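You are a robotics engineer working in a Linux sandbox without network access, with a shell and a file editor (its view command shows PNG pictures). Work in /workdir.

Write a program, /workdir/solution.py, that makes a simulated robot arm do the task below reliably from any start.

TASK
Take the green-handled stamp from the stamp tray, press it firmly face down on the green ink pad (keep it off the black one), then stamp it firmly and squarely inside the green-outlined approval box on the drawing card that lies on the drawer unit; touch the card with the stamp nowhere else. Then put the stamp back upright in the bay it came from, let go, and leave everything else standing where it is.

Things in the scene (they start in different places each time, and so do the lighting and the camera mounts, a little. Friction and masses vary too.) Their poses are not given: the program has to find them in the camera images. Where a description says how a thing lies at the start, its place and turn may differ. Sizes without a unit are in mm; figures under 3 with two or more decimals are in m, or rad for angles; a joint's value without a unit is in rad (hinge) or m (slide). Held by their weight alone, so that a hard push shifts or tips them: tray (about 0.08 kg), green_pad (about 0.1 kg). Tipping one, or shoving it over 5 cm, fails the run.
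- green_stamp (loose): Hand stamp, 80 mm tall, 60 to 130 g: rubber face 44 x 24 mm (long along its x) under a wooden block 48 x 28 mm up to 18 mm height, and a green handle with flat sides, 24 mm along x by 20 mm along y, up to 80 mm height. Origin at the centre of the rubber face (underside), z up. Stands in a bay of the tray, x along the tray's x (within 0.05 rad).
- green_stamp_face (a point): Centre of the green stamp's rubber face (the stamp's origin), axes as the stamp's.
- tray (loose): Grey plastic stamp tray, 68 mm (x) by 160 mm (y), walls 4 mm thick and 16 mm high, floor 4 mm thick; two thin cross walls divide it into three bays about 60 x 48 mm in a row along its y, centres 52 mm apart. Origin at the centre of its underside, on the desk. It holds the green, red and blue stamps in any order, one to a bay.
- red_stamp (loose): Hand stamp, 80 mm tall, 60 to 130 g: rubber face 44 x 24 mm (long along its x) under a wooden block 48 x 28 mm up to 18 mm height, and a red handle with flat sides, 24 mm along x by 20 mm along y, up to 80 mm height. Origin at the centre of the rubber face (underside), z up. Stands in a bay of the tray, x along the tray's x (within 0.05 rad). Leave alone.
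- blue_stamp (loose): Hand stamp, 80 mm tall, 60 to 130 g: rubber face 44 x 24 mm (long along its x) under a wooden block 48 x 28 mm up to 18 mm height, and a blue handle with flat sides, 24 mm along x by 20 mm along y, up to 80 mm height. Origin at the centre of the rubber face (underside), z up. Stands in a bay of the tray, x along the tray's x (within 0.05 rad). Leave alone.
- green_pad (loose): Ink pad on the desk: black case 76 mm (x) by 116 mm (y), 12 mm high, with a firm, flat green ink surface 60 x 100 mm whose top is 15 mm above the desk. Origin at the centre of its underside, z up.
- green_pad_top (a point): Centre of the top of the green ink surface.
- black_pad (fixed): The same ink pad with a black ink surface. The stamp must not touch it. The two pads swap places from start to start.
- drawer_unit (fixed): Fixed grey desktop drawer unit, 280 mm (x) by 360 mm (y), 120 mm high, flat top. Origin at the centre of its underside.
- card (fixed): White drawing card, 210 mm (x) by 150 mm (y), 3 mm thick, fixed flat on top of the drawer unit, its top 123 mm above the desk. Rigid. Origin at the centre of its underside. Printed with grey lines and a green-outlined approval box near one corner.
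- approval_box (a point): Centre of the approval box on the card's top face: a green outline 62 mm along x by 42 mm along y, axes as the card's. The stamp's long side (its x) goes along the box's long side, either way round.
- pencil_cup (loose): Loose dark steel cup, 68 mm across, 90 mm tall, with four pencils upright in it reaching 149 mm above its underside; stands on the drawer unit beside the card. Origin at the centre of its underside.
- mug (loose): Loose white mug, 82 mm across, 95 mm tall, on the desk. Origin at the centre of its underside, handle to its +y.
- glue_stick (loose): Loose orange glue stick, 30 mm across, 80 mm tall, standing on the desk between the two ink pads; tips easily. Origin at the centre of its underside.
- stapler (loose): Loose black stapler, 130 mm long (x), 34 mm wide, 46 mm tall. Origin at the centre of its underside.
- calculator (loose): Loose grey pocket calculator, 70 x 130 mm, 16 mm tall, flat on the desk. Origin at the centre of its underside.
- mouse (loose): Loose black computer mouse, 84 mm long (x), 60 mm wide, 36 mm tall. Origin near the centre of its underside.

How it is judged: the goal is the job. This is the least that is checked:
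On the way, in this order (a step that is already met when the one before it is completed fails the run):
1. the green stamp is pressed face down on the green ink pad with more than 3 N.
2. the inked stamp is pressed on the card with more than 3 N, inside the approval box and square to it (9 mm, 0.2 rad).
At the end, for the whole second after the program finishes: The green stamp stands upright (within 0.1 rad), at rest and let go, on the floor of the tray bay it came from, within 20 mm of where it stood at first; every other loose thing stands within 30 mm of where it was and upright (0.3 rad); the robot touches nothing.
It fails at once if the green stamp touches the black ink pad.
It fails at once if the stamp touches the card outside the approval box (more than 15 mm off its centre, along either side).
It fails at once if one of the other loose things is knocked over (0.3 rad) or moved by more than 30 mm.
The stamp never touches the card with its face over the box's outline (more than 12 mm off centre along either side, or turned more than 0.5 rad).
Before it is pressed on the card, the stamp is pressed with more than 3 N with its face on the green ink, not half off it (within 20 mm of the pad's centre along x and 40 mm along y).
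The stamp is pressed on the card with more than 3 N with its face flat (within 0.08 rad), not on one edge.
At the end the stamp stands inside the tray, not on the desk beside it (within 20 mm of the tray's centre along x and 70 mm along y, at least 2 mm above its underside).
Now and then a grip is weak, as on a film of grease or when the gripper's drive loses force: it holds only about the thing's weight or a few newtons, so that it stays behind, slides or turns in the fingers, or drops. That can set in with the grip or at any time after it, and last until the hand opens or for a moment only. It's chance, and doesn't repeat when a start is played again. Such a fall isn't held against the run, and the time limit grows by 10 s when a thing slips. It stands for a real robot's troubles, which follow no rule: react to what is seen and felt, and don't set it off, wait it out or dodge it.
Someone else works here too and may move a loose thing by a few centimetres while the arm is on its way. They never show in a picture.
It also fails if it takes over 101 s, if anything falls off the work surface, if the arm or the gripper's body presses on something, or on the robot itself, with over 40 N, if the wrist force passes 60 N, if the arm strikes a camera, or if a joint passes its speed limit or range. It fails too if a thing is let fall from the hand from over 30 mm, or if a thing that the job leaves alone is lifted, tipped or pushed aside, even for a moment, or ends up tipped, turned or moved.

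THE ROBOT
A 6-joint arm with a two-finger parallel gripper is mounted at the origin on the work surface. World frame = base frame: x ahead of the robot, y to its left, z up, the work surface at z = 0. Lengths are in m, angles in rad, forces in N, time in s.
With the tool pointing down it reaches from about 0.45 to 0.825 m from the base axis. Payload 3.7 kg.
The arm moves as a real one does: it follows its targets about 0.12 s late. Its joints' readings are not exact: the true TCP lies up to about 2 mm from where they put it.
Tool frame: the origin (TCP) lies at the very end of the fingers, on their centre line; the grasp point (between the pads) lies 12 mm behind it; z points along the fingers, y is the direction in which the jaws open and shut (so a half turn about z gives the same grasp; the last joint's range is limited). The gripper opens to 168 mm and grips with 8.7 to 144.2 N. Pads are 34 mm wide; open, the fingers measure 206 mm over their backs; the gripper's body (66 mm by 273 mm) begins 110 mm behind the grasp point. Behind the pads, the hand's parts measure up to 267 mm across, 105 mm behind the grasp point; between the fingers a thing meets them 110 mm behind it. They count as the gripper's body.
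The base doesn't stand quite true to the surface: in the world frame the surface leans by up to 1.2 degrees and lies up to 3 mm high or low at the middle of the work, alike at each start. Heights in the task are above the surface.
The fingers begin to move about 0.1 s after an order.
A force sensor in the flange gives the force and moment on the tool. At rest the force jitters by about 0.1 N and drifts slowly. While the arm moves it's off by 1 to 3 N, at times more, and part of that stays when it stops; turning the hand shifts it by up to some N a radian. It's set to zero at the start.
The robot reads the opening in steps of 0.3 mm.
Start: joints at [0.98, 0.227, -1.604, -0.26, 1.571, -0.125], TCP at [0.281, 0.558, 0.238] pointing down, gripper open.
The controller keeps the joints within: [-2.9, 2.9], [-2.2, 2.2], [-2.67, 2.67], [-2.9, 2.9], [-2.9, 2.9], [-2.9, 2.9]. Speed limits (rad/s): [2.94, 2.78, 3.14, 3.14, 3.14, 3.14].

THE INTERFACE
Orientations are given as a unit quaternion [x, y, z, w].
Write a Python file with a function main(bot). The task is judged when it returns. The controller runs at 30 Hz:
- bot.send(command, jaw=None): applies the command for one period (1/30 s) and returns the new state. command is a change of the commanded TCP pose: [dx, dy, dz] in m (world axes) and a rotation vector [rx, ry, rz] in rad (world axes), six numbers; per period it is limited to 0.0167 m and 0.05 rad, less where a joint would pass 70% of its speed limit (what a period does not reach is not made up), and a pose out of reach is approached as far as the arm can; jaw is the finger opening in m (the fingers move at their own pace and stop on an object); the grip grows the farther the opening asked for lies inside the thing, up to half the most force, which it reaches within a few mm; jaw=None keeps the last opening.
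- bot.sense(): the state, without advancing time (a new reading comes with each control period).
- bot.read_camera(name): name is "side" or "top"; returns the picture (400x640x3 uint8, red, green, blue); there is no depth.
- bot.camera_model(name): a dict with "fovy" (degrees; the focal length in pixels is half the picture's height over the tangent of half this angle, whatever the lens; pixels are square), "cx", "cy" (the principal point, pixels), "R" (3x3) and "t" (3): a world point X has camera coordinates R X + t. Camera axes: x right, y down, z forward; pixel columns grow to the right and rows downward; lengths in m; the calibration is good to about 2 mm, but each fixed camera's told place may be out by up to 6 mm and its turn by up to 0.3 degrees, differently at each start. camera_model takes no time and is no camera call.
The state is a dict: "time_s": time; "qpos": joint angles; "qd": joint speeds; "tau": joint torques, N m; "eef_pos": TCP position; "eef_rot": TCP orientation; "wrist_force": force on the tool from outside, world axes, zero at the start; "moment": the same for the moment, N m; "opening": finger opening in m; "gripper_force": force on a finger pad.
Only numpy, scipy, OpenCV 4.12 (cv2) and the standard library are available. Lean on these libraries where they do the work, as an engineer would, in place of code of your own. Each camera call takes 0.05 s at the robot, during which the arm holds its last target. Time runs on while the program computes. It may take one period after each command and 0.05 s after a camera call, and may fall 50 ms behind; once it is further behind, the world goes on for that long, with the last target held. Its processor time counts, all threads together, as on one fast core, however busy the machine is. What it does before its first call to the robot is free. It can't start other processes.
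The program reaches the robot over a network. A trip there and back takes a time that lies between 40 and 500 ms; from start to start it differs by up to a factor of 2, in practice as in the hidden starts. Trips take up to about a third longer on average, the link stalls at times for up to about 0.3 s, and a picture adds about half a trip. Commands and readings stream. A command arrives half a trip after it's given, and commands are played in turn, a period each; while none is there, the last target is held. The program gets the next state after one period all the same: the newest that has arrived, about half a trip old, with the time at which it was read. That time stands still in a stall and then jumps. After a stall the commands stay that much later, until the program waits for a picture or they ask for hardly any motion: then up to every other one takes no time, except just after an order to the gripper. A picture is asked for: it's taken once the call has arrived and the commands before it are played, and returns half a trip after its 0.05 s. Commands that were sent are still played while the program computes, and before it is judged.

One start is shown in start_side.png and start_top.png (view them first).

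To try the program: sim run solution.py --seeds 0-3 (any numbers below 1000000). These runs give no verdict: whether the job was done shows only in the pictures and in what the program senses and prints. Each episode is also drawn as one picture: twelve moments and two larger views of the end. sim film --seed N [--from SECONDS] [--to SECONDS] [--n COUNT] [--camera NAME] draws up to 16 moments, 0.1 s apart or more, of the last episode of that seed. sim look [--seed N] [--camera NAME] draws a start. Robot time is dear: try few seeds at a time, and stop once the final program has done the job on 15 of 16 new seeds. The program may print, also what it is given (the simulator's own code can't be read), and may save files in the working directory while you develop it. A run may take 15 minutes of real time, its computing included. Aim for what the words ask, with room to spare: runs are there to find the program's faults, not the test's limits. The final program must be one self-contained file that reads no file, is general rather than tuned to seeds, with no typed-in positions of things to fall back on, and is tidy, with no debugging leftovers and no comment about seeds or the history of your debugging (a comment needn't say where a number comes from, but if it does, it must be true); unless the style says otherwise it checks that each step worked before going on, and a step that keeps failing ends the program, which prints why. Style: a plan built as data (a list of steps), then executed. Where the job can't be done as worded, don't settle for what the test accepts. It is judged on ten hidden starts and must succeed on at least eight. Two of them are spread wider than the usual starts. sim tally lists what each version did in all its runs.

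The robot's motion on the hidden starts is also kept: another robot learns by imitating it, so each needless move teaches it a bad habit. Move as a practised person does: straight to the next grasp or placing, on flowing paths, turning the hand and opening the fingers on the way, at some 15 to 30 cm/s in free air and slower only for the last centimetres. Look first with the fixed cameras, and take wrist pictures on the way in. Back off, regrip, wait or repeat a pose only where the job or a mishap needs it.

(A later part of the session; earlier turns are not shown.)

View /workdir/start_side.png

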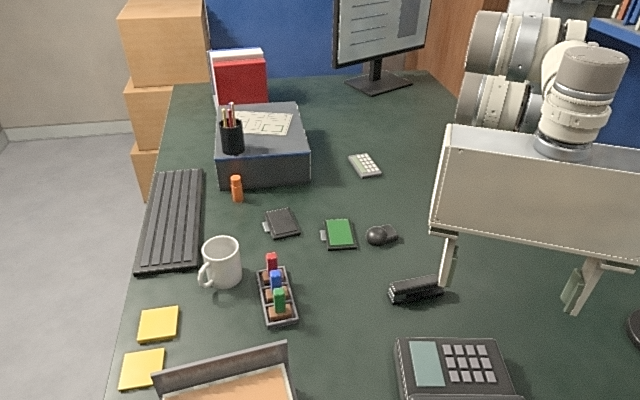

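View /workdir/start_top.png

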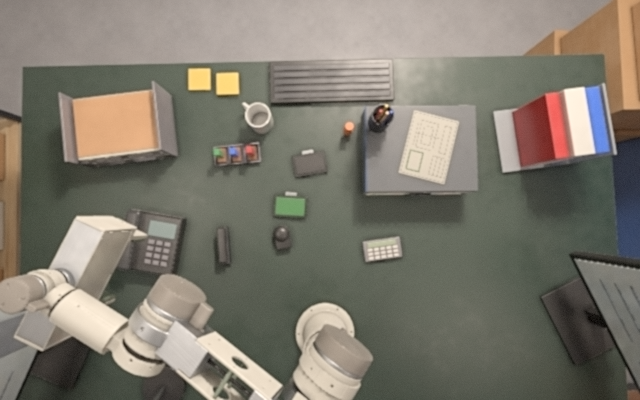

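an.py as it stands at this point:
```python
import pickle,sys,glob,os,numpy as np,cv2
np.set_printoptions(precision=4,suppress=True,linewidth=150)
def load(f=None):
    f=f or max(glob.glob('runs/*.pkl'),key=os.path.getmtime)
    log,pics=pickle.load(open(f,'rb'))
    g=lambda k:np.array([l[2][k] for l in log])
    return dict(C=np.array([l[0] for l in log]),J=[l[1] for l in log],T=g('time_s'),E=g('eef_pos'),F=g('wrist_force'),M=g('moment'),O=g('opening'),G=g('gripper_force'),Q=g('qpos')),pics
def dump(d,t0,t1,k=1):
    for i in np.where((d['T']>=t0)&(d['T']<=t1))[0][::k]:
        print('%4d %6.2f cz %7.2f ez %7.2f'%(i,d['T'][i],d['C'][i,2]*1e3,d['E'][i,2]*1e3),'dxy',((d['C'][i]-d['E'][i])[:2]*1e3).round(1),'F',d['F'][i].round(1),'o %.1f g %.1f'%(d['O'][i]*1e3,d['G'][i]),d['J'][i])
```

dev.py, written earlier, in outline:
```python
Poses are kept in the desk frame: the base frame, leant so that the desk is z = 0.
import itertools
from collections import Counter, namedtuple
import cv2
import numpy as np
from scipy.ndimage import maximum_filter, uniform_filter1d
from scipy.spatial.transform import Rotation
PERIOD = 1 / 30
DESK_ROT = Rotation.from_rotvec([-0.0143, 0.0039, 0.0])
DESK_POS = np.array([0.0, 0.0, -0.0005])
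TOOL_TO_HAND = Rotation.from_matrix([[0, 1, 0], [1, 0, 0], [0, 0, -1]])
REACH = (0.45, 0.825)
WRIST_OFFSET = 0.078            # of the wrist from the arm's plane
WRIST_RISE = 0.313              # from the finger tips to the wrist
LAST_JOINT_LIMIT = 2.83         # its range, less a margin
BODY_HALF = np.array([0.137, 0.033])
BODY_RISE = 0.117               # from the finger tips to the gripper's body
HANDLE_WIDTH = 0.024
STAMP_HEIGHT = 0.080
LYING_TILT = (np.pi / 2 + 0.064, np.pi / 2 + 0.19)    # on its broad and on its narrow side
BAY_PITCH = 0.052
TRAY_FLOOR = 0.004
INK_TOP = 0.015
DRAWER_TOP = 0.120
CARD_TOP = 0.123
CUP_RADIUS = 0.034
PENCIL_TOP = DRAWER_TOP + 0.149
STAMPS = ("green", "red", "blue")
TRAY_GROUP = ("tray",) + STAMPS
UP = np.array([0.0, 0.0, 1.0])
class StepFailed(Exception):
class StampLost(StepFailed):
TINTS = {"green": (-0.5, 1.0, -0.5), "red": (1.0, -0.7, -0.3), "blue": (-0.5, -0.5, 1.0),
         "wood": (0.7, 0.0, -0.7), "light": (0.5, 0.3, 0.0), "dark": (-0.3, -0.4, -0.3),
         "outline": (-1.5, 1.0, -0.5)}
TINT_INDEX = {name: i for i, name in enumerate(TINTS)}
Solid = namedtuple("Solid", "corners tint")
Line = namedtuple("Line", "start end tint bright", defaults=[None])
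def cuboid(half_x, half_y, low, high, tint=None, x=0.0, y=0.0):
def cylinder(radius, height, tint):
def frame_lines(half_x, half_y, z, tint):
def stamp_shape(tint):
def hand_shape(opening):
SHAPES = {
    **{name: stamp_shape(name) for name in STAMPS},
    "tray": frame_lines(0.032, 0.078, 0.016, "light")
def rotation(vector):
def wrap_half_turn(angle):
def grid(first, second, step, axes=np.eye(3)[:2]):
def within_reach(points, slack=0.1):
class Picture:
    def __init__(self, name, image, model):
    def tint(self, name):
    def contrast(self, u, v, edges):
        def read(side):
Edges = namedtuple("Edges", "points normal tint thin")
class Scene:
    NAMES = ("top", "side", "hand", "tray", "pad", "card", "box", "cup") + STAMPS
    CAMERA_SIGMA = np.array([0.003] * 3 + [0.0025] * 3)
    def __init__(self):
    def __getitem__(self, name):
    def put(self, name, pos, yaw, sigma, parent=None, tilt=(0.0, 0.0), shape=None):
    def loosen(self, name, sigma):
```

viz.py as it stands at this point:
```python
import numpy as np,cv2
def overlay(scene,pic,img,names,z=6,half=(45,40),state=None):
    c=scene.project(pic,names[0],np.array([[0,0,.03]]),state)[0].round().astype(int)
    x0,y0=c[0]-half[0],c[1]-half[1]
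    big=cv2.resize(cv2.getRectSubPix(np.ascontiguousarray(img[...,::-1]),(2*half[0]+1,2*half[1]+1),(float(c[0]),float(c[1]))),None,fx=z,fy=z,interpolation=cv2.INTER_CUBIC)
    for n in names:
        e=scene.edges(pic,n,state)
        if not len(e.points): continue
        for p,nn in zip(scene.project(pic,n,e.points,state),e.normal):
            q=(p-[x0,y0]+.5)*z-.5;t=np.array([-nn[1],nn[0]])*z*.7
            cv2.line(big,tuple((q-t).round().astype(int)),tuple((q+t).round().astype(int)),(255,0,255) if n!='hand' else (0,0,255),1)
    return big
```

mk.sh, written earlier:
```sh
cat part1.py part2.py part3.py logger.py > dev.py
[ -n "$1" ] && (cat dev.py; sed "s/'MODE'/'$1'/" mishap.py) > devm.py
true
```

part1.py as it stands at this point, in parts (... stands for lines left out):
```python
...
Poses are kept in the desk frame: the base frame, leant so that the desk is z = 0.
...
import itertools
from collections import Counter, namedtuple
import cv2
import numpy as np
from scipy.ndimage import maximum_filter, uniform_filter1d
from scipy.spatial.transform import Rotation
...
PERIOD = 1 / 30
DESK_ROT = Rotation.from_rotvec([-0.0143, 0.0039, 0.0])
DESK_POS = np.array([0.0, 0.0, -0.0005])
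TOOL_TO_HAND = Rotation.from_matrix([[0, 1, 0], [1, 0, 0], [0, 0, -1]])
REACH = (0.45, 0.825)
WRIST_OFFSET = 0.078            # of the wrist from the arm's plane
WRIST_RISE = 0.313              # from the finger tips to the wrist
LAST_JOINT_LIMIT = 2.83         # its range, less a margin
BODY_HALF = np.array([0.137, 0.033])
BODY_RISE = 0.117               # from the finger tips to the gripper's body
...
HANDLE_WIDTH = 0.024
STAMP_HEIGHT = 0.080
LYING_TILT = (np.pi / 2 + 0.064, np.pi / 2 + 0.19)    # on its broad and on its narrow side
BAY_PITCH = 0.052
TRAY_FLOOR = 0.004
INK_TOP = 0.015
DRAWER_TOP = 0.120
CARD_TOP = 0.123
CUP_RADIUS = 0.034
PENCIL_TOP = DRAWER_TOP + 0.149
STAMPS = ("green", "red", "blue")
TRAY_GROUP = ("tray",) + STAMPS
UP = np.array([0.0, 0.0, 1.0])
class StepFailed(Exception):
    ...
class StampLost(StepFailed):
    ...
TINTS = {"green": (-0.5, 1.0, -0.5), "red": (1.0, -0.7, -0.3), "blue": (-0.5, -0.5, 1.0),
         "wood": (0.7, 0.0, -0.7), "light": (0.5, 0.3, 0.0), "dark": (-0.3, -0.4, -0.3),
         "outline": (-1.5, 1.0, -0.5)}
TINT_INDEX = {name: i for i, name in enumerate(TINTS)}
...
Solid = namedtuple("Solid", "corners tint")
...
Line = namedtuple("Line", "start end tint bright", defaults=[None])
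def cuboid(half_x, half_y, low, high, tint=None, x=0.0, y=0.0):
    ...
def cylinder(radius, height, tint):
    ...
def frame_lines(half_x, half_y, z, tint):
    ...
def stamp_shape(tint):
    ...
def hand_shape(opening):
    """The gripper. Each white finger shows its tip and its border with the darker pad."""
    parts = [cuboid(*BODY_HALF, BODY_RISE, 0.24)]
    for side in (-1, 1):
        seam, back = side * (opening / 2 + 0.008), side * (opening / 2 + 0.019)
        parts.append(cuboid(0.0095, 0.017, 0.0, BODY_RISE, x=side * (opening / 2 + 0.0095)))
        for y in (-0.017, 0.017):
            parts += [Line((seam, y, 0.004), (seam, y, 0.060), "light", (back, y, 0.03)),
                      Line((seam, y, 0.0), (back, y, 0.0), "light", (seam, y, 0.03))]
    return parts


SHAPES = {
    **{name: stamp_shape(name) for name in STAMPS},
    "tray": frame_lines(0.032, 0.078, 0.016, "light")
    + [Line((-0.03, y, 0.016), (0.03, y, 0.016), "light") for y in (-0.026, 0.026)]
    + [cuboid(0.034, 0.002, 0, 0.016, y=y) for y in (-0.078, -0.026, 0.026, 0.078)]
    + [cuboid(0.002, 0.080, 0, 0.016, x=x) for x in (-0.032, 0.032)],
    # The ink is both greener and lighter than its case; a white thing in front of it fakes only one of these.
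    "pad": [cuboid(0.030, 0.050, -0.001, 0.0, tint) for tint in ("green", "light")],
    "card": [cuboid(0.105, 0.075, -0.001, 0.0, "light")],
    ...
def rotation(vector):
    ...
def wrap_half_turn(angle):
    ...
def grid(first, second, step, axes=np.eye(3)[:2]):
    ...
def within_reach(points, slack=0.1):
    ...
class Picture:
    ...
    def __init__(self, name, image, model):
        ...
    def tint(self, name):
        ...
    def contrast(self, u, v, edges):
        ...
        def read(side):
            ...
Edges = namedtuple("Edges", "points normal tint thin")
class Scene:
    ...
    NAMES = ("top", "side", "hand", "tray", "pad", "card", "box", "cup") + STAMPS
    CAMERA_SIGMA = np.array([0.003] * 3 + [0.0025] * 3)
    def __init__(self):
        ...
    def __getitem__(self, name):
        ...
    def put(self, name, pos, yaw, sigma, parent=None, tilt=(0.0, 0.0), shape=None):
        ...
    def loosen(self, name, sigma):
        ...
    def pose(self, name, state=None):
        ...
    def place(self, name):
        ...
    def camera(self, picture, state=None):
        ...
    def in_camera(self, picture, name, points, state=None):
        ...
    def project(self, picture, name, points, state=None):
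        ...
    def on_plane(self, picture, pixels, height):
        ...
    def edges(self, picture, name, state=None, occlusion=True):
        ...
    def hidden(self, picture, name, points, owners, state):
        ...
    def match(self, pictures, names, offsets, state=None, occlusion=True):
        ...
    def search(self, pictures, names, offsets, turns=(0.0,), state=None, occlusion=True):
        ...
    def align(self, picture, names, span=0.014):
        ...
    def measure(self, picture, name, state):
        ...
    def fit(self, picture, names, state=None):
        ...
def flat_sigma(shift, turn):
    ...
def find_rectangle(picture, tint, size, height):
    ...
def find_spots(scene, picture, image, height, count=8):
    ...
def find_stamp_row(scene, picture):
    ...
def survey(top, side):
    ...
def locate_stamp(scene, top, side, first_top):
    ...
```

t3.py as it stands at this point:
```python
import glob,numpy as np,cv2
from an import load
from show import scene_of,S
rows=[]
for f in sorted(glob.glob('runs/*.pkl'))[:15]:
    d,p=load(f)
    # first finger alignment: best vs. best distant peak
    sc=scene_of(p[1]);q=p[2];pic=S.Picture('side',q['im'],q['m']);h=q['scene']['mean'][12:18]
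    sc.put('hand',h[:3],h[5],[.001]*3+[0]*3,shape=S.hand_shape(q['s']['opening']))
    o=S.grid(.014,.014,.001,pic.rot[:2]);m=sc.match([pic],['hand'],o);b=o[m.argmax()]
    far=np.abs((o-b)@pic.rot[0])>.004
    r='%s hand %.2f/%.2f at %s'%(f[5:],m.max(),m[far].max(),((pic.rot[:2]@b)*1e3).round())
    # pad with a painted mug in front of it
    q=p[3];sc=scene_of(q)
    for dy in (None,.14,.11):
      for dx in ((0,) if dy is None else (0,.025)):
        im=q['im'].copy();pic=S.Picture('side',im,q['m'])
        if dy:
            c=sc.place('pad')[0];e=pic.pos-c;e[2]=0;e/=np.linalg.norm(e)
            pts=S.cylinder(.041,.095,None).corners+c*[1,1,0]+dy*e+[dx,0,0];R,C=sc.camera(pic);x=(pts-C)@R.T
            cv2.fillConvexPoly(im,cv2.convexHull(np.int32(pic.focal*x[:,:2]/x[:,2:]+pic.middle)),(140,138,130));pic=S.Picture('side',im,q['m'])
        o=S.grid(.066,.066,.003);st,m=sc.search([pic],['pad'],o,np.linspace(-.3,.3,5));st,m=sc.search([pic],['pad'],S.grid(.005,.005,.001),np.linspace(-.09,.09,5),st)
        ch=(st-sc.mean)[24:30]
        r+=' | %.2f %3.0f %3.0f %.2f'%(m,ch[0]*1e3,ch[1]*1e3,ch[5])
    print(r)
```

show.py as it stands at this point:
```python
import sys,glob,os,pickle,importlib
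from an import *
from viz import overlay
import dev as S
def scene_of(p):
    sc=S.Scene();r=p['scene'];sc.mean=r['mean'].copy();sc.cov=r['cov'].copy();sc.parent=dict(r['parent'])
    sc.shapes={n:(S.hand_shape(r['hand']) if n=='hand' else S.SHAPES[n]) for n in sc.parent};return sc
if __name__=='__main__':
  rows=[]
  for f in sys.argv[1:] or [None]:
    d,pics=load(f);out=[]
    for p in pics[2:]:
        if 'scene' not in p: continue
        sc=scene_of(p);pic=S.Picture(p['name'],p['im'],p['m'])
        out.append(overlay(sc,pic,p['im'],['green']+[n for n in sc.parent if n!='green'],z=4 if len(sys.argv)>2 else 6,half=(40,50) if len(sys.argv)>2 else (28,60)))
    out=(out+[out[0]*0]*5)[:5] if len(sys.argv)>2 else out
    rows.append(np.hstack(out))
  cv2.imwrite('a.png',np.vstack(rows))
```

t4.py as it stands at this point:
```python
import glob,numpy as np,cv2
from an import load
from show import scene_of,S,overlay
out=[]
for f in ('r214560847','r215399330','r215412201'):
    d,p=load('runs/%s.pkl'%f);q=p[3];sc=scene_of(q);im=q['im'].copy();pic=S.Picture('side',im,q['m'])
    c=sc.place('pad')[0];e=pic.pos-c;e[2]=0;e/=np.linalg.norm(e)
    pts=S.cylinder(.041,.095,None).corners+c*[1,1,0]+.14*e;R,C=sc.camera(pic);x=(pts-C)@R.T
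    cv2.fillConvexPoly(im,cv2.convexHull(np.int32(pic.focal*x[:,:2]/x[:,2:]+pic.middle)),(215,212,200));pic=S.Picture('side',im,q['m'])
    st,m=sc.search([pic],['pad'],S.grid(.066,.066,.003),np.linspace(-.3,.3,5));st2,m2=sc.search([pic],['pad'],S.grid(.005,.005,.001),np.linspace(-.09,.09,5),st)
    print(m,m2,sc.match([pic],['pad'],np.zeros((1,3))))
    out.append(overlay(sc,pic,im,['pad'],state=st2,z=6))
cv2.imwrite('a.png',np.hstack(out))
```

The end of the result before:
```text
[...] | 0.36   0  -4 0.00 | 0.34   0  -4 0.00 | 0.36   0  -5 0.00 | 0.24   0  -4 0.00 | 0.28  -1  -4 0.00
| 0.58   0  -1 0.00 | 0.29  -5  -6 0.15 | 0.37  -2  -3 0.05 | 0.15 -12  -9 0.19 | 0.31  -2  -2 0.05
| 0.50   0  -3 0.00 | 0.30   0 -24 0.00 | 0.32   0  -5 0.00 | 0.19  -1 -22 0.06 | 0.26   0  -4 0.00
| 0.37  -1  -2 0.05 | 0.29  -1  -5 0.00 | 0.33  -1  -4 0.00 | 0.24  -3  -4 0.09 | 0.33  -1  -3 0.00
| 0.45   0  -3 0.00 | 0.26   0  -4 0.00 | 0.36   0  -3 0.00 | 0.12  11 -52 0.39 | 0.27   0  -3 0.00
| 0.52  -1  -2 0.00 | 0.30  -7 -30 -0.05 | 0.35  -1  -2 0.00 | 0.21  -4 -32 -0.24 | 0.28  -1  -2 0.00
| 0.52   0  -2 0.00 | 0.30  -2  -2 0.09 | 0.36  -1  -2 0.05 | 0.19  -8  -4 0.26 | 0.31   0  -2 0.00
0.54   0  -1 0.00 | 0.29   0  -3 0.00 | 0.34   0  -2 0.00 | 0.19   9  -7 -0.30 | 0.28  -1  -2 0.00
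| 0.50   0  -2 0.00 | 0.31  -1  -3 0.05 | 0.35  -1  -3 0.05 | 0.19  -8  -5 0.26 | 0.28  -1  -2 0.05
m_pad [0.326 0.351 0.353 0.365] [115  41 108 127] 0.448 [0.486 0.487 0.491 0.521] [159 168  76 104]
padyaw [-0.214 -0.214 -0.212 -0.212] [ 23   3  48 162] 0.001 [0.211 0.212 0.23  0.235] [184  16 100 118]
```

```bash
cd /workdir; python3 - <<'E'
s=open('part1.py').read()
a=s.index("    # The ink is both");b=s.index('    "card": [')
s=s[:a]+'''    # The ink is also lighter than its case, which tells its near end from a white thing in front of it.
    "pad": [cuboid(0.030, 0.050, -0.001, 0.0, "green"), Line((-0.03, 0.05, 0), (0.03, 0.05, 0), "light", (0, 0, 0))],
'''+s[b:]
open('part1.py','w').write(s)
E
sh mk.sh; python3 t3.py | cut -c44-; sed -i 's/(140,138,130)/(215,212,200)/' t3.py; echo; python3 t3.py | cut -c44-;  OMP_NUM_THREADS=1 python3 t2.py | grep -E "m_pad|padyaw"
```

```text
| 0.51  -1   0 0.00 | 0.23  -1  -3 -0.05 | 0.31  -2  -1 0.10 | 0.15   3 -10 -0.24 | 0.26  -2   1 0.09
| 0.51   0  -2 0.00 | 0.18   3 -10 -0.20 | 0.28  -3   0 0.15 | 0.14 -69  45 0.00 | 0.24  -3  -2 0.05
0.54  -1   0 0.00 | 0.20  -6  -9 0.26 | 0.33  -2   1 0.15 | 0.16 -71  28 -0.04 | 0.26  -5  -3 0.00
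| 0.33   0 -11 0.00 | 0.22   2  -4 -0.15 | 0.23  -3  -7 0.15 | 0.13   9  -8 -0.39 | 0.20  -3  -7 0.15
| 0.52   1  -1 -0.04 | 0.21  -3  -5 0.15 | 0.31  -2  -1 0.05 | 0.13  71  46 -0.34 | 0.26  -2  -2 0.05
| 0.50   0  -2 0.00 | 0.18   5  -5 -0.34 | 0.29  -3   0 0.10 | 0.11 -63 -17 0.30 | 0.22  -4  -5 -0.04
| 0.33   0 -30 -0.09 | 0.37   0 -34 -0.04 | 0.38   0 -31 -0.10 | 0.17   6  -6 -0.30 | 0.20  -1 -23 0.00
| 0.52  -1   1 0.00 | 0.17   4  -9 -0.24 | 0.28  -3   3 0.15 | 0.15  35 -17 -0.04 | 0.23  -3  -2 0.05
| 0.47   0  -1 0.00 | 0.19   5  -5 -0.19 | 0.26  -2  -1 0.06 | 0.11  12  -9 -0.30 | 0.21  -2  -2 0.05
| 0.31  -2   1 0.09 | 0.24  -7 -36 0.00 | 0.30  -6 -31 -0.15 | 0.16  -2  -5 0.09 | 0.23  -2  -1 0.10
| 0.42  -2  -1 0.05 | 0.28   3 -64 -0.15 | 0.30  -2   0 0.09 | 0.07 -65  56 -0.26 | 0.19  -4  -4 -0.06
| 0.51   0   0 0.00 | 0.24  -9 -47 -0.05 | 0.30  -2   0 0.10 | 0.13  45 -19 -0.30 | 0.25  -2   1 0.10
| 0.49   0  -1 0.00 | 0.20  -4 -11 0.15 | 0.31  -2   0 0.10 | 0.11 -12 -12 0.39 | 0.26  -3  -1 0.06
0.49   0   1 0.00 | 0.18   0  -3 0.00 | 0.26  -1   3 0.06 | 0.10  10  -7 -0.39 | 0.22  -2   2 0.06
| 0.48   0  -1 0.00 | 0.21  -1  -3 0.05 | 0.28  -1   0 0.10 | 0.13  -4  -4 0.10 | 0.23  -2   1 0.10

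| 0.51  -1   0 0.00 | 0.23  -1  -3 -0.05 | 0.30  -1   0 0.06 | 0.15   3 -10 -0.24 | 0.26  -2   1 0.09
| 0.51   0  -2 0.00 | 0.18   3 -11 -0.24 | 0.28  -3   0 0.15 | 0.14 -69  45 0.00 | 0.24  -2  -2 0.05
0.54  -1   0 0.00 | 0.21  -7  -3 0.30 | 0.33  -2   1 0.15 | 0.14 -68  29 0.06 | 0.26  -4  -3 0.00
| 0.33   0 -11 0.00 | 0.22   2  -4 -0.15 | 0.23  -2  -3 0.15 | 0.14   9  -8 -0.39 | 0.21  -2  -5 0.15
| 0.52   1  -1 -0.04 | 0.21  -3  -5 0.15 | 0.31  -2  -1 0.05 | 0.12  66  47 -0.34 | 0.26  -2  -1 0.00
| 0.50   0  -2 0.00 | 0.19  -8  -4 0.30 | 0.29  -3   0 0.10 | 0.12 -52 -15 0.24 | 0.22  -3  -5 -0.04
| 0.33   0 -30 -0.09 | 0.23   1  -5 -0.09 | 0.31  -1 -31 -0.10 | 0.17   6  -6 -0.30 | 0.20  -1  -4 0.05
| 0.52  -1   1 0.00 | 0.17   4  -9 -0.24 | 0.28  -3   2 0.15 | 0.15  35 -17 -0.04 | 0.23  -3  -2 0.05
| 0.47   0  -1 0.00 | 0.19   5  -5 -0.19 | 0.26  -2  -1 0.06 | 0.11  13 -10 -0.39 | 0.21  -2  -2 0.05
| 0.31  -2   1 0.09 | 0.21  -2  -4 0.05 | 0.24   0  -2 0.00 | 0.16   2  -6 -0.09 | 0.23  -2  -1 0.10
| 0.42  -2  -1 0.05 | 0.17  -4  -8 0.21 | 0.30  -2   0 0.09 | 0.08 -17 -17 0.34 | 0.21  -2   0 0.09
| 0.51   0   0 0.00 | 0.20  -1  -7 -0.05 | 0.29  -3   0 0.10 | 0.14  45 -19 -0.30 | 0.26  -2   1 0.10
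| 0.49   0  -1 0.00 | 0.20  -4 -10 0.15 | 0.31  -2   0 0.10 | 0.12 -12 -12 0.39 | 0.27  -3  -1 0.06
0.49   0   1 0.00 | 0.18   0  -3 0.00 | 0.26  -1   2 0.06 | 0.11  10  -7 -0.39 | 0.22  -1   2 0.10
| 0.48   0  -1 0.00 | 0.21  -1  -3 0.05 | 0.27  -2   0 0.10 | 0.13   8  -4 -0.30 | 0.23  -2   1 0.10
m_pad [0.286 0.314 0.341 0.348] [ 41 108 115 116] 0.42 [0.455 0.458 0.463 0.464] [168 179  88  94]
padyaw [-0.215 -0.214 -0.213 -0.212] [ 48  23   3 162] 0.002 [0.207 0.216 0.23  0.235] [ 16 184 100 118]
```

```bash
cd /workdir; python3 - <<'E'
s=open('part1.py').read()
a=s.index("    # The ink is also");b=s.index('    "card": [')
s=s[:a]+'''    # The ink is both greener and lighter than its case; a white thing in front of it fakes only one of these.
    "pad": [cuboid(0.030, 0.050, -0.001, 0.0, tint) for tint in ("green", "light")],
'''+s[b:]
open('part1.py','w').write(s)
E
sh mk.sh leave; sim run devm.py --seeds 31,39,75,96,192 > out.txt; grep -v "DBG >" out.txt; cat > t5.py <<'E'
import re,numpy as np,cv2
from an import load
from show import scene_of,S,overlay
out=[]
for f in re.findall(r'runs/r\d+.pkl',open('out.txt').read()):
    d,p=load(f);sc=scene_of(p[-1]);del sc.shapes['hand'];top,side=[S.Picture(q['name'],q['im'],q['m']) for q in p[-2:]]
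    sc.put('green',(0,0,0),0,S.flat_sigma(.03,.3),parent='box');sc.loosen('card',S.flat_sigma(.005,0))
    st,m=sc.search([top,side],['green'],S.grid(.015,.015,.001),np.linspace(-.3,.3,7))
    sc.fit(top,['green','box','card'],st);a=sc['green'].copy();sc.fit(side,['green','box','card'])
    print(f,round(m,2),'top only mm',(a[:2]*1e3).round(1),a[5].round(2),'both',(sc['green'][:2]*1e3).round(1),sc['green'][5].round(2),'q6',d['Q'][:,5].min().round(2),d['Q'][:,5].max().round(2))
    out.append(np.vstack([overlay(sc,c,q['im'],['box'],z=7,half=(24,24)) for c,q in zip((top,side),p[-2:])]))
cv2.imwrite('a.png',np.hstack(out))
E
python3 t5.py
```

View /workdir/a.png

```text
seed 31: ran (19.28 s, 0.29 s of it while the program computed)
  peaks (forces smoothed over 0.04 s; joint_speed as a share of its limit): {'wrist_N': 21.19, 'joint_speed': 0.29}; upsets: ['green_pad was moved 18 mm at 3.7 s']
  printed:
    DBG tray match 0.45 [0.    0.    0.    0.    0.    0.045] [ 0.0001 -0.0004  0.    ]
    DBG grip 8.4 0.024408
    DBG held 0.34 0.0 0.34 [-0.0001 -0.0009 -0.049   0.      0.      0.    ]
    DBG pad match 0.34 [0.    0.015 0.    0.    0.    0.   ] [-0.     -0.0001  0.    ]
    DBG end [-4.   0.6  9.4] 10.8 0.02 t 8.8917
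    DBG held 0.3 0.0 0.3 [-0.0001 -0.0011 -0.0487  0.      0.      0.    ]
    DBG end [-13.    5.3  16.7] 18.1 -0.25 t 14.0583
    The card is stamped and the stamp is back in its bay.
    /workdir/runs/r216146367.pkl
seed 39: ran (18.81 s, 0.28 s of it while the program computed)
  peaks (forces smoothed over 0.04 s; joint_speed as a share of its limit): {'wrist_N': 15.21, 'joint_speed': 0.27}
  printed:
    DBG tray match 0.45 [0. 0. 0. 0. 0. 0.] [ 0.0004 -0.0001  0.    ]
    DBG grip 17.7 0.024069
    DBG held 0.35 0.001 0.35 [ 0.     -0.     -0.0491  0.      0.      0.    ]
    DBG pad match 0.33 [ 0.    -0.002  0.     0.     0.     0.   ] [-0.0002 -0.0001  0.    ]
    DBG end [-3.2  0.8  9.3] 9.8 0.16 t 8.85
    DBG held 0.33 0.0 0.33 [ 0.     -0.0001 -0.049   0.      0.      0.    ]
    DBG end [-7.1  5.  12.8] 13.7 -0.22 t 13.5917
    The card is stamped and the stamp is back in its bay.
    /workdir/runs/r216145607.pkl
seed 75: ran (21.19 s, 0.29 s of it while the program computed)
  peaks (forces smoothed over 0.04 s; joint_speed as a share of its limit): {'wrist_N': 13.93, 'joint_speed': 0.41}; upsets: ['green_pad was moved 33 mm at 5.6 s']
  printed:
    DBG tray match 0.48 [0.    0.001 0.    0.    0.    0.   ] [ 0.0011 -0.0008  0.    ]
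    DBG grip 12.7 0.024069
    DBG held 0.19 0.0 0.19 [-0.     -0.0003 -0.049   0.      0.      0.    ]
    DBG pad match 0.5 [ 0.03  -0.016  0.     0.     0.     0.   ] [ 0.0002 -0.0004  0.    ]
    DBG end [-2.6 -0.4 10.7] 10.9 -0.59 t 9.4
    DBG held 0.19 0.001 0.19 [-0.0001  0.0004 -0.0488  0.      0.      0.    ]
    DBG end [-7.3  3.2 11.8] 12.5 -1.18 t 15.225
    The card is stamped and the stamp is back in its bay.
    /workdir/runs/r216147345.pkl
seed 96: ran (20.71 s, 0.28 s of it while the program computed)
  peaks (forces smoothed over 0.04 s; joint_speed as a share of its limit): {'wrist_N': 13.87, 'joint_speed': 0.28}
  printed:
    DBG tray match 0.52 [0.    0.001 0.    0.    0.    0.   ] [-0.     -0.0004  0.    ]
    DBG grip 22.3 0.025086
    DBG held 0.47 0.0 0.47 [-0.0001 -0.0005 -0.0489  0.      0.      0.    ]
    DBG pad match 0.47 [ 0.    -0.003  0.     0.     0.    -0.045] [-0.0001 -0.0001  0.    ]
    DBG end [-2.7  0.7  9.5] 10.4 0.0 t 8.7083
    DBG held 0.48 0.0 0.48 [-0.0001 -0.0005 -0.0489  0.      0.      0.    ]
    DBG end [-5.7  5.7 11.6] 12.3 -0.52 t 14.35
    The card is stamped and the stamp is back in its bay.
    /workdir/runs/r216146810.pkl
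seed 192: ran (19.45 s, 0.23 s of it while the program computed)
  peaks (forces smoothed over 0.04 s; joint_speed as a share of its limit): {'wrist_N': 12.02, 'joint_speed': 0.27}
  printed:
    DBG tray match 0.37 [0. 0. 0. 0. 0. 0.] [-0.0001  0.0001  0.    ]
    DBG grip 10.9 0.024069
    DBG held 0.36 0.0 0.36 [-0.0001 -0.0005 -0.0493  0.      0.      0.    ]
    DBG pad match 0.37 [ 0.    -0.002  0.     0.     0.     0.   ] [-0.0001 -0.0002  0.    ]
    DBG end [-2.6  0.2 10.3] 11.3 0.02 t 8.2333
    DBG held 0.36 0.0 0.36 [-0.     -0.0006 -0.0493  0.      0.      0.    ]
    DBG end [-4.3  3.7 10.4] 11.0 -0.47 t 13.8167
    The card is stamped and the stamp is back in its bay.
    /workdir/runs/r216160003.pkl
seed 31 drawn, picture: /workdir/pics/film_33_31.png
seed 39 drawn, picture: /workdir/pics/film_33_39.png
seed 75 drawn, picture: /workdir/pics/film_33_75.png
seed 96 drawn, picture: /workdir/pics/film_33_96.png
seed 192 drawn, picture: /workdir/pics/film_33_192.png
5 run
Traceback (most recent call last):
  File "/workdir/t5.py", line 9, in <module>
    sc.fit(top,['green','box','card'],st);a=sc['green'].copy();sc.fit(side,['green','box','card'])
    ~~~~~~^^^^^^^^^^^^^^^^^^^^^^^^^^^^^^^
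  File "/workdir/dev.py", line 1143, in _f
    _B[0].pics[-1]['scene']=dict(mean=self.mean.copy(),cov=self.cov.copy(),parent=dict(self.parent),hand=_B[0].pics[-1]['s']['opening'])
                                                                                                         ~~^^^
IndexError: list index out of range
```

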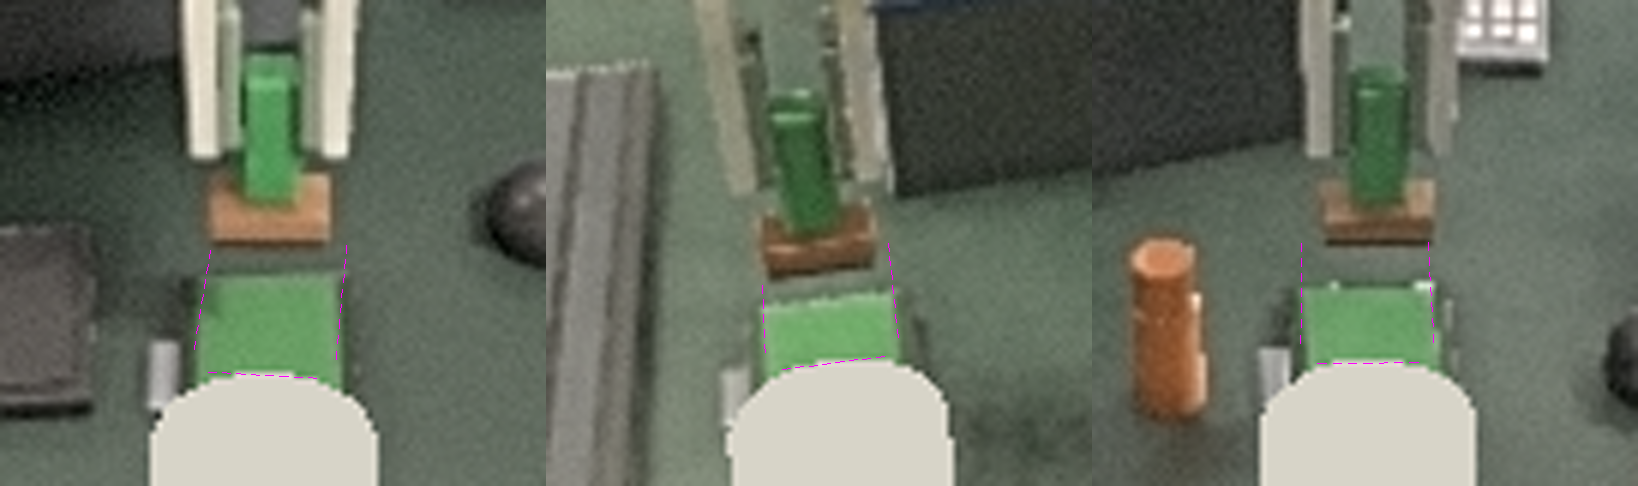

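```bash
cd /workdir; wc -l part?.py; sed -i 's/^import dev as S/import dev as S\nS.Scene.fit=S._fit/' show.py; python3 t5.py; cp a.png b.png; python3 show.py runs/r216147345.pkl runs/r216146367.pkl runs/r216145607.pkl
```

View /workdir/b.png

View /workdir/a.png

```text
  494 part1.py
  171 part2.py
  461 part3.py
 1126 total
runs/r216146367.pkl 0.14 top only mm [0.2 4.2] 0.22 both [0.1 4.6] 0.22 q6 -2.19 -0.13
runs/r216145607.pkl 0.14 top only mm [1.5 3.1] 0.02 both [1.5 3.1] 0.02 q6 -2.31 -0.13
runs/r216147345.pkl 0.18 top only mm [-4.1  6.2] -0.17 both [-4.1  6.2] -0.17 q6 -2.78 -0.13
runs/r216146810.pkl 0.18 top only mm [1.4 2.1] 0.02 both [1.4 2.1] 0.02 q6 -2.57 -0.13
runs/r216160003.pkl 0.17 top only mm [-0.3 -0. ] 0.03 both [-0.3 -0. ] 0.03 q6 -2.54 -0.13
```

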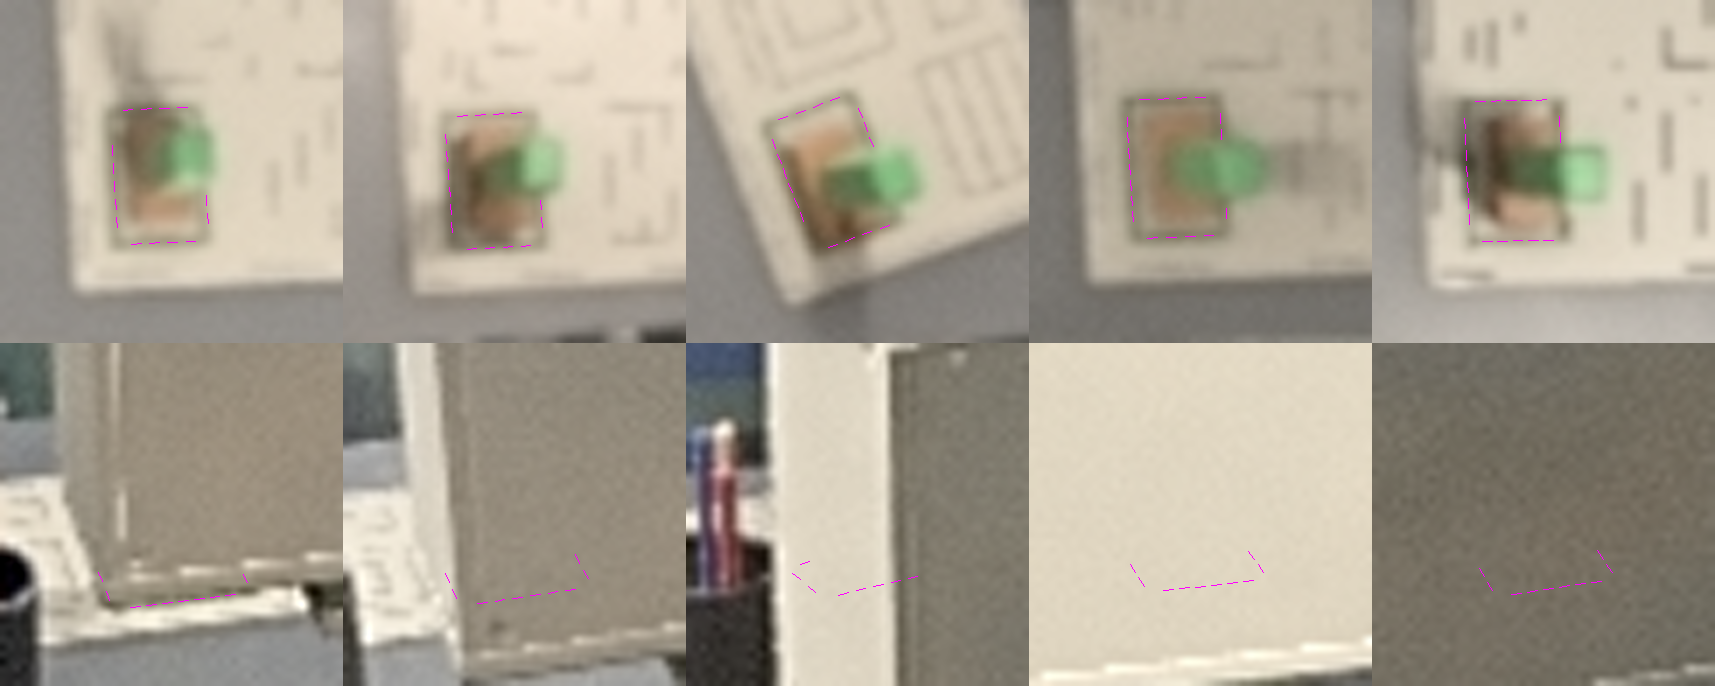

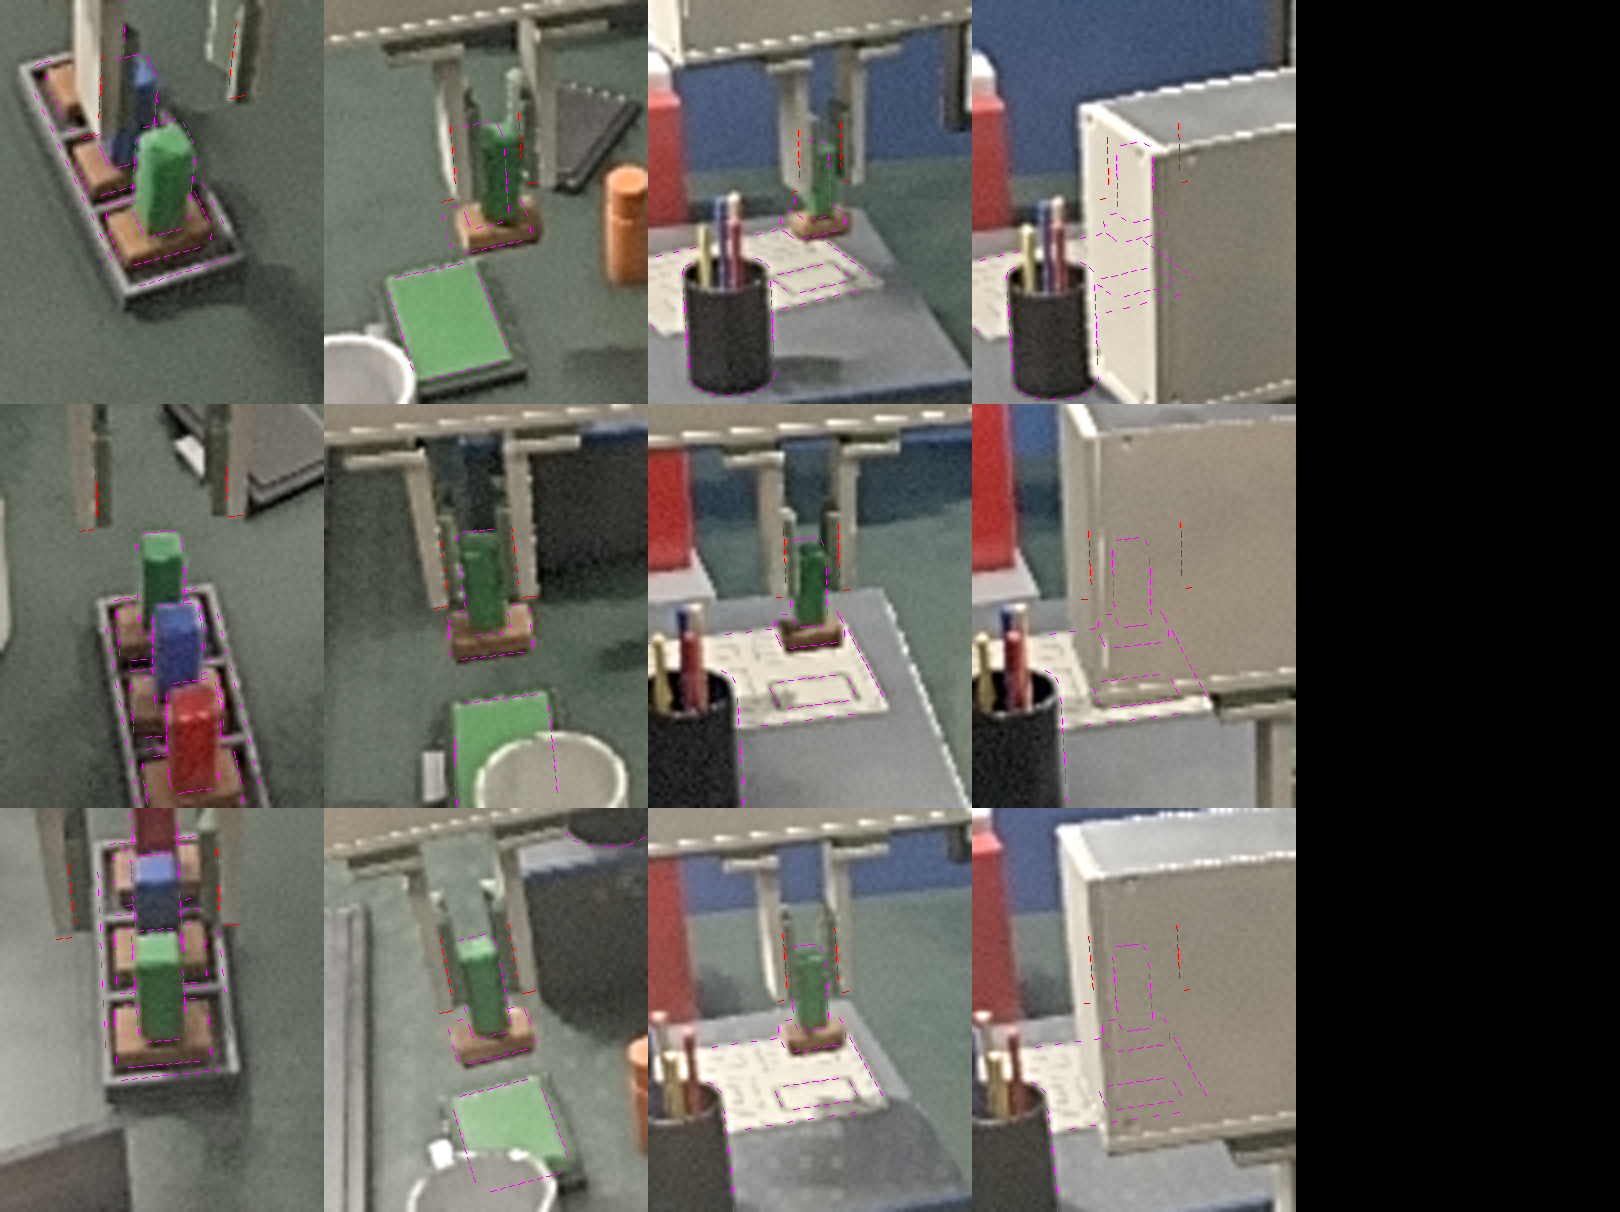

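```bash
cd /workdir; cat > t6.py <<'E'
import glob,numpy as np,cv2
from an import load
from show import scene_of,S
out=[]
for f,k in (('r214560847',2),('r215399670',3),('r216147345',2),('r216145607',2)):
    d,p=load('runs/%s.pkl'%f);q=p[k];sc=scene_of(p[-2] if f=='r214560847' else q);sc=scene_of(q);pic=S.Picture('side',q['im'],q['m']);o=q['s']['opening']
    sc.shapes={'hand':[S.cuboid(.1365,.033,.122,.24,'light')]+[S.cuboid(.0055,.017,0,.11,'light',x=s*(o/2+.0135)) for s in(-1,1)]}
    from viz import overlay
    e=sc.pose('hand');sc.put('green',(0,0,.1),0,[0]*6,parent='hand',shape=[S.Line((0,0,0),(0,0,.01),'light')])
    out.append(overlay(sc,pic,q['im'],['green','hand'],z=4,half=(105,85)))
cv2.imwrite('a.png',np.vstack([np.hstack(out[:2]),np.hstack(out[2:])]))
E
python3 t6.py
```

View /workdir/a.png

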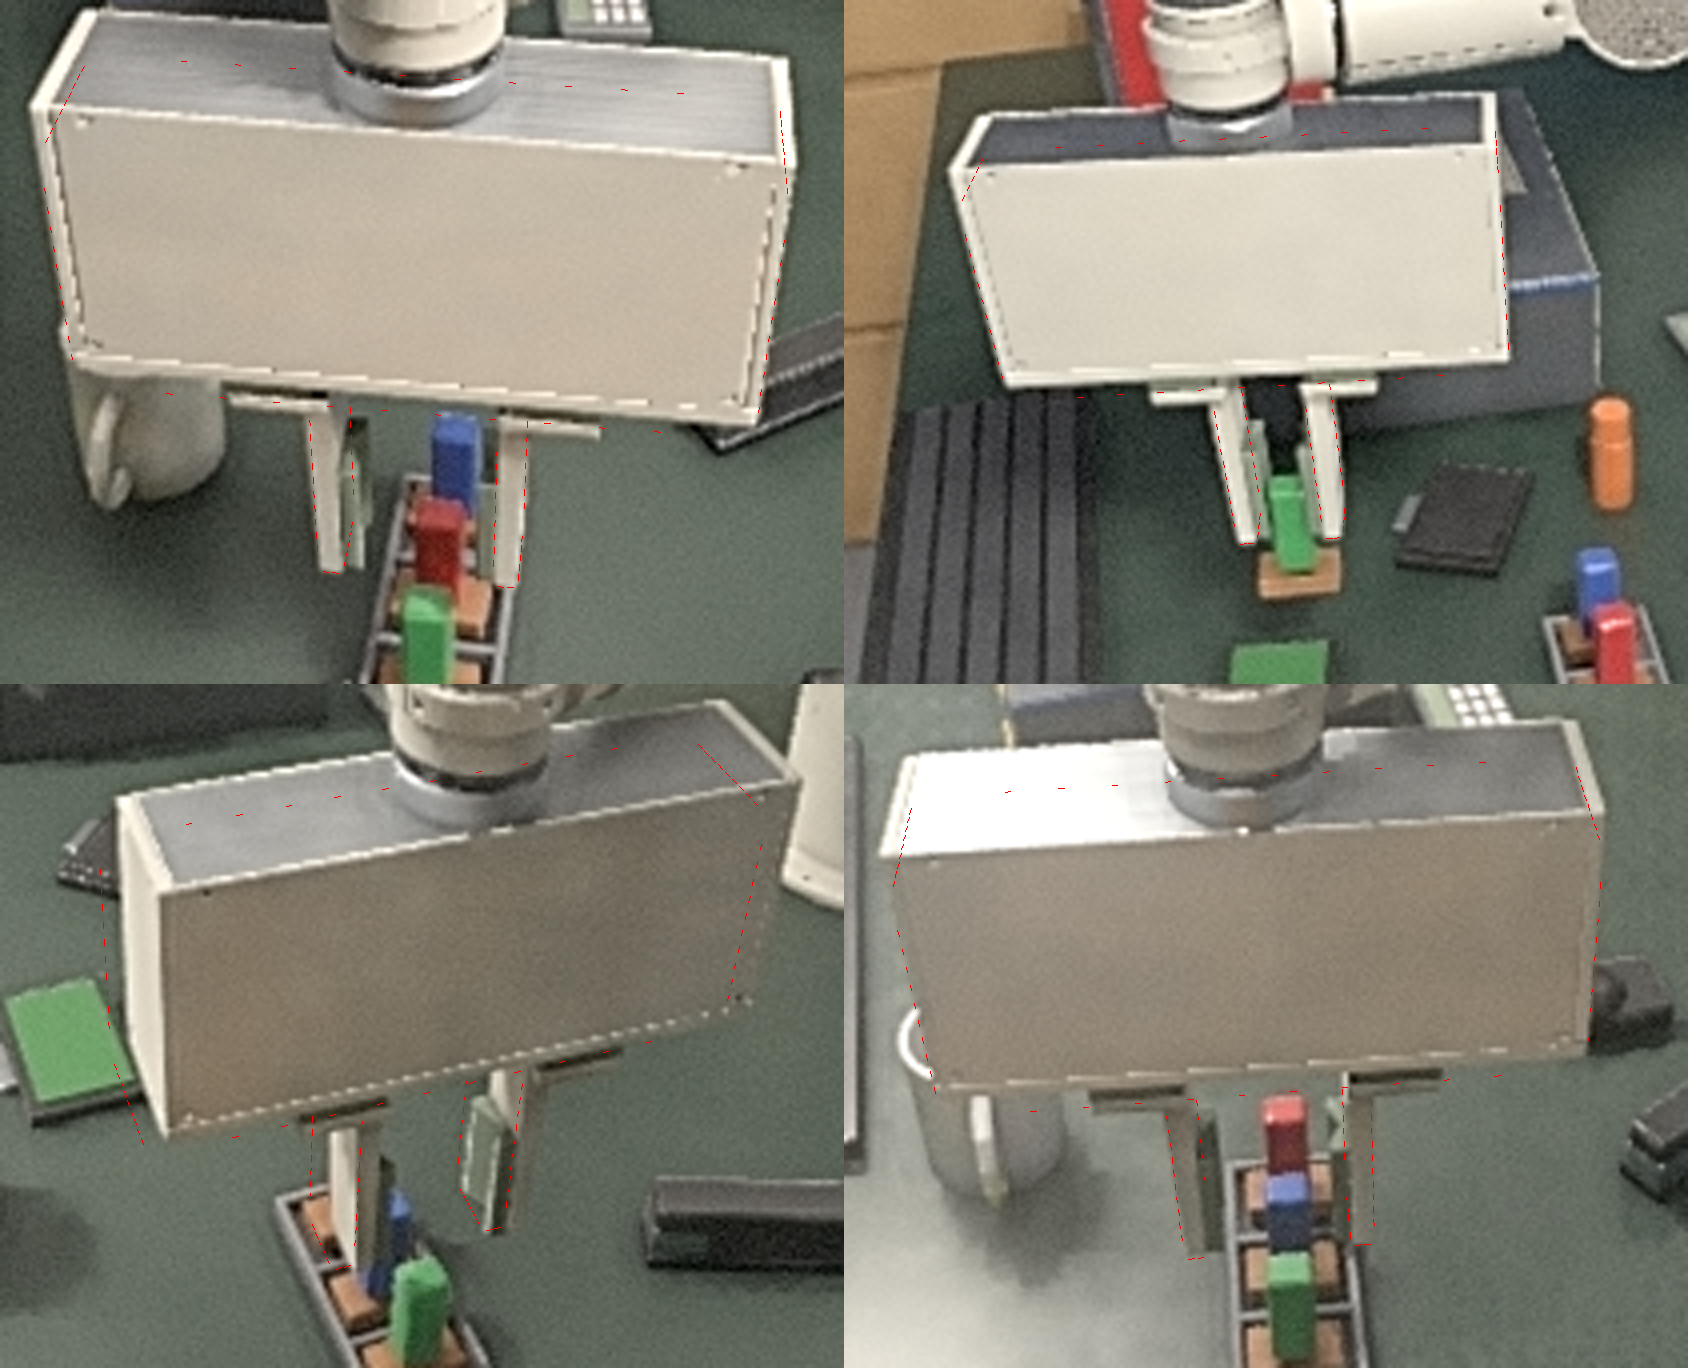

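```bash
cd /workdir; cat > t7.py <<'E'
import glob,numpy as np,cv2
from an import load
from show import scene_of,S
L=[]
for f in sorted(glob.glob('runs/*.pkl')):
    if '216147345' in f: continue
    d,p=load(f)
    for q in p[2:5]:
        if q['name']=='side' and 'scene' in q and 'hand' in q['scene']['parent']:
            sc=scene_of(q);L.append((sc,S.Picture('side',q['im'],q['m'])))
print(len(L))
def score(x,tint='light'):
    r=[]
    for sc,pic in L:
        sc.shapes={'hand':[S.cuboid(x[0],x[1],x[2],x[3],tint)]};r.append(sc.match([pic],['hand'],np.zeros((1,3)))[0])
    return np.mean(r),np.min(r)
x=[.1365,.033,.128,.26]
for i,rg in ((2,np.arange(.122,.134,.001)),(3,np.arange(.252,.272,.001)),(0,np.arange(.134,.139,.0005)),(2,np.arange(.124,.132,.0005))):
    sc_=[score(x[:i]+[v]+x[i+1:])[0] for v in rg];x[i]=rg[np.argmax(sc_)];print(i,x[i],np.round(sc_,2))
for t in ('light','wood','red'): print(t,score(x,t))
E
OMP_NUM_THREADS=1 python3 t7.py
```

```text
66
2 0.132 [0.26 0.26 0.27 0.31 0.35 0.39 0.42 0.44 0.46 0.46 0.46 0.46 0.45]
3 0.263 [0.35 0.35 0.34 0.34 0.35 0.36 0.38 0.42 0.46 0.5  0.51 0.51 0.5  0.48 0.45 0.42 0.39 0.37 0.35 0.34 0.33]
0 0.137 [0.39 0.44 0.47 0.49 0.51 0.51 0.52 0.51 0.51 0.49 0.47]
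2 0.1315 [0.33 0.34 0.36 0.38 0.4  0.42 0.44 0.46 0.48 0.49 0.5  0.51 0.51 0.51 0.52 0.52 0.52]
light (np.float64(0.516696288038624), np.float64(0.17343705633412237))
wood (np.float64(0.12143039415489311), np.float64(-0.11399392286936443))
red (np.float64(0.11732225568952723), np.float64(-0.12269541621208191))
```

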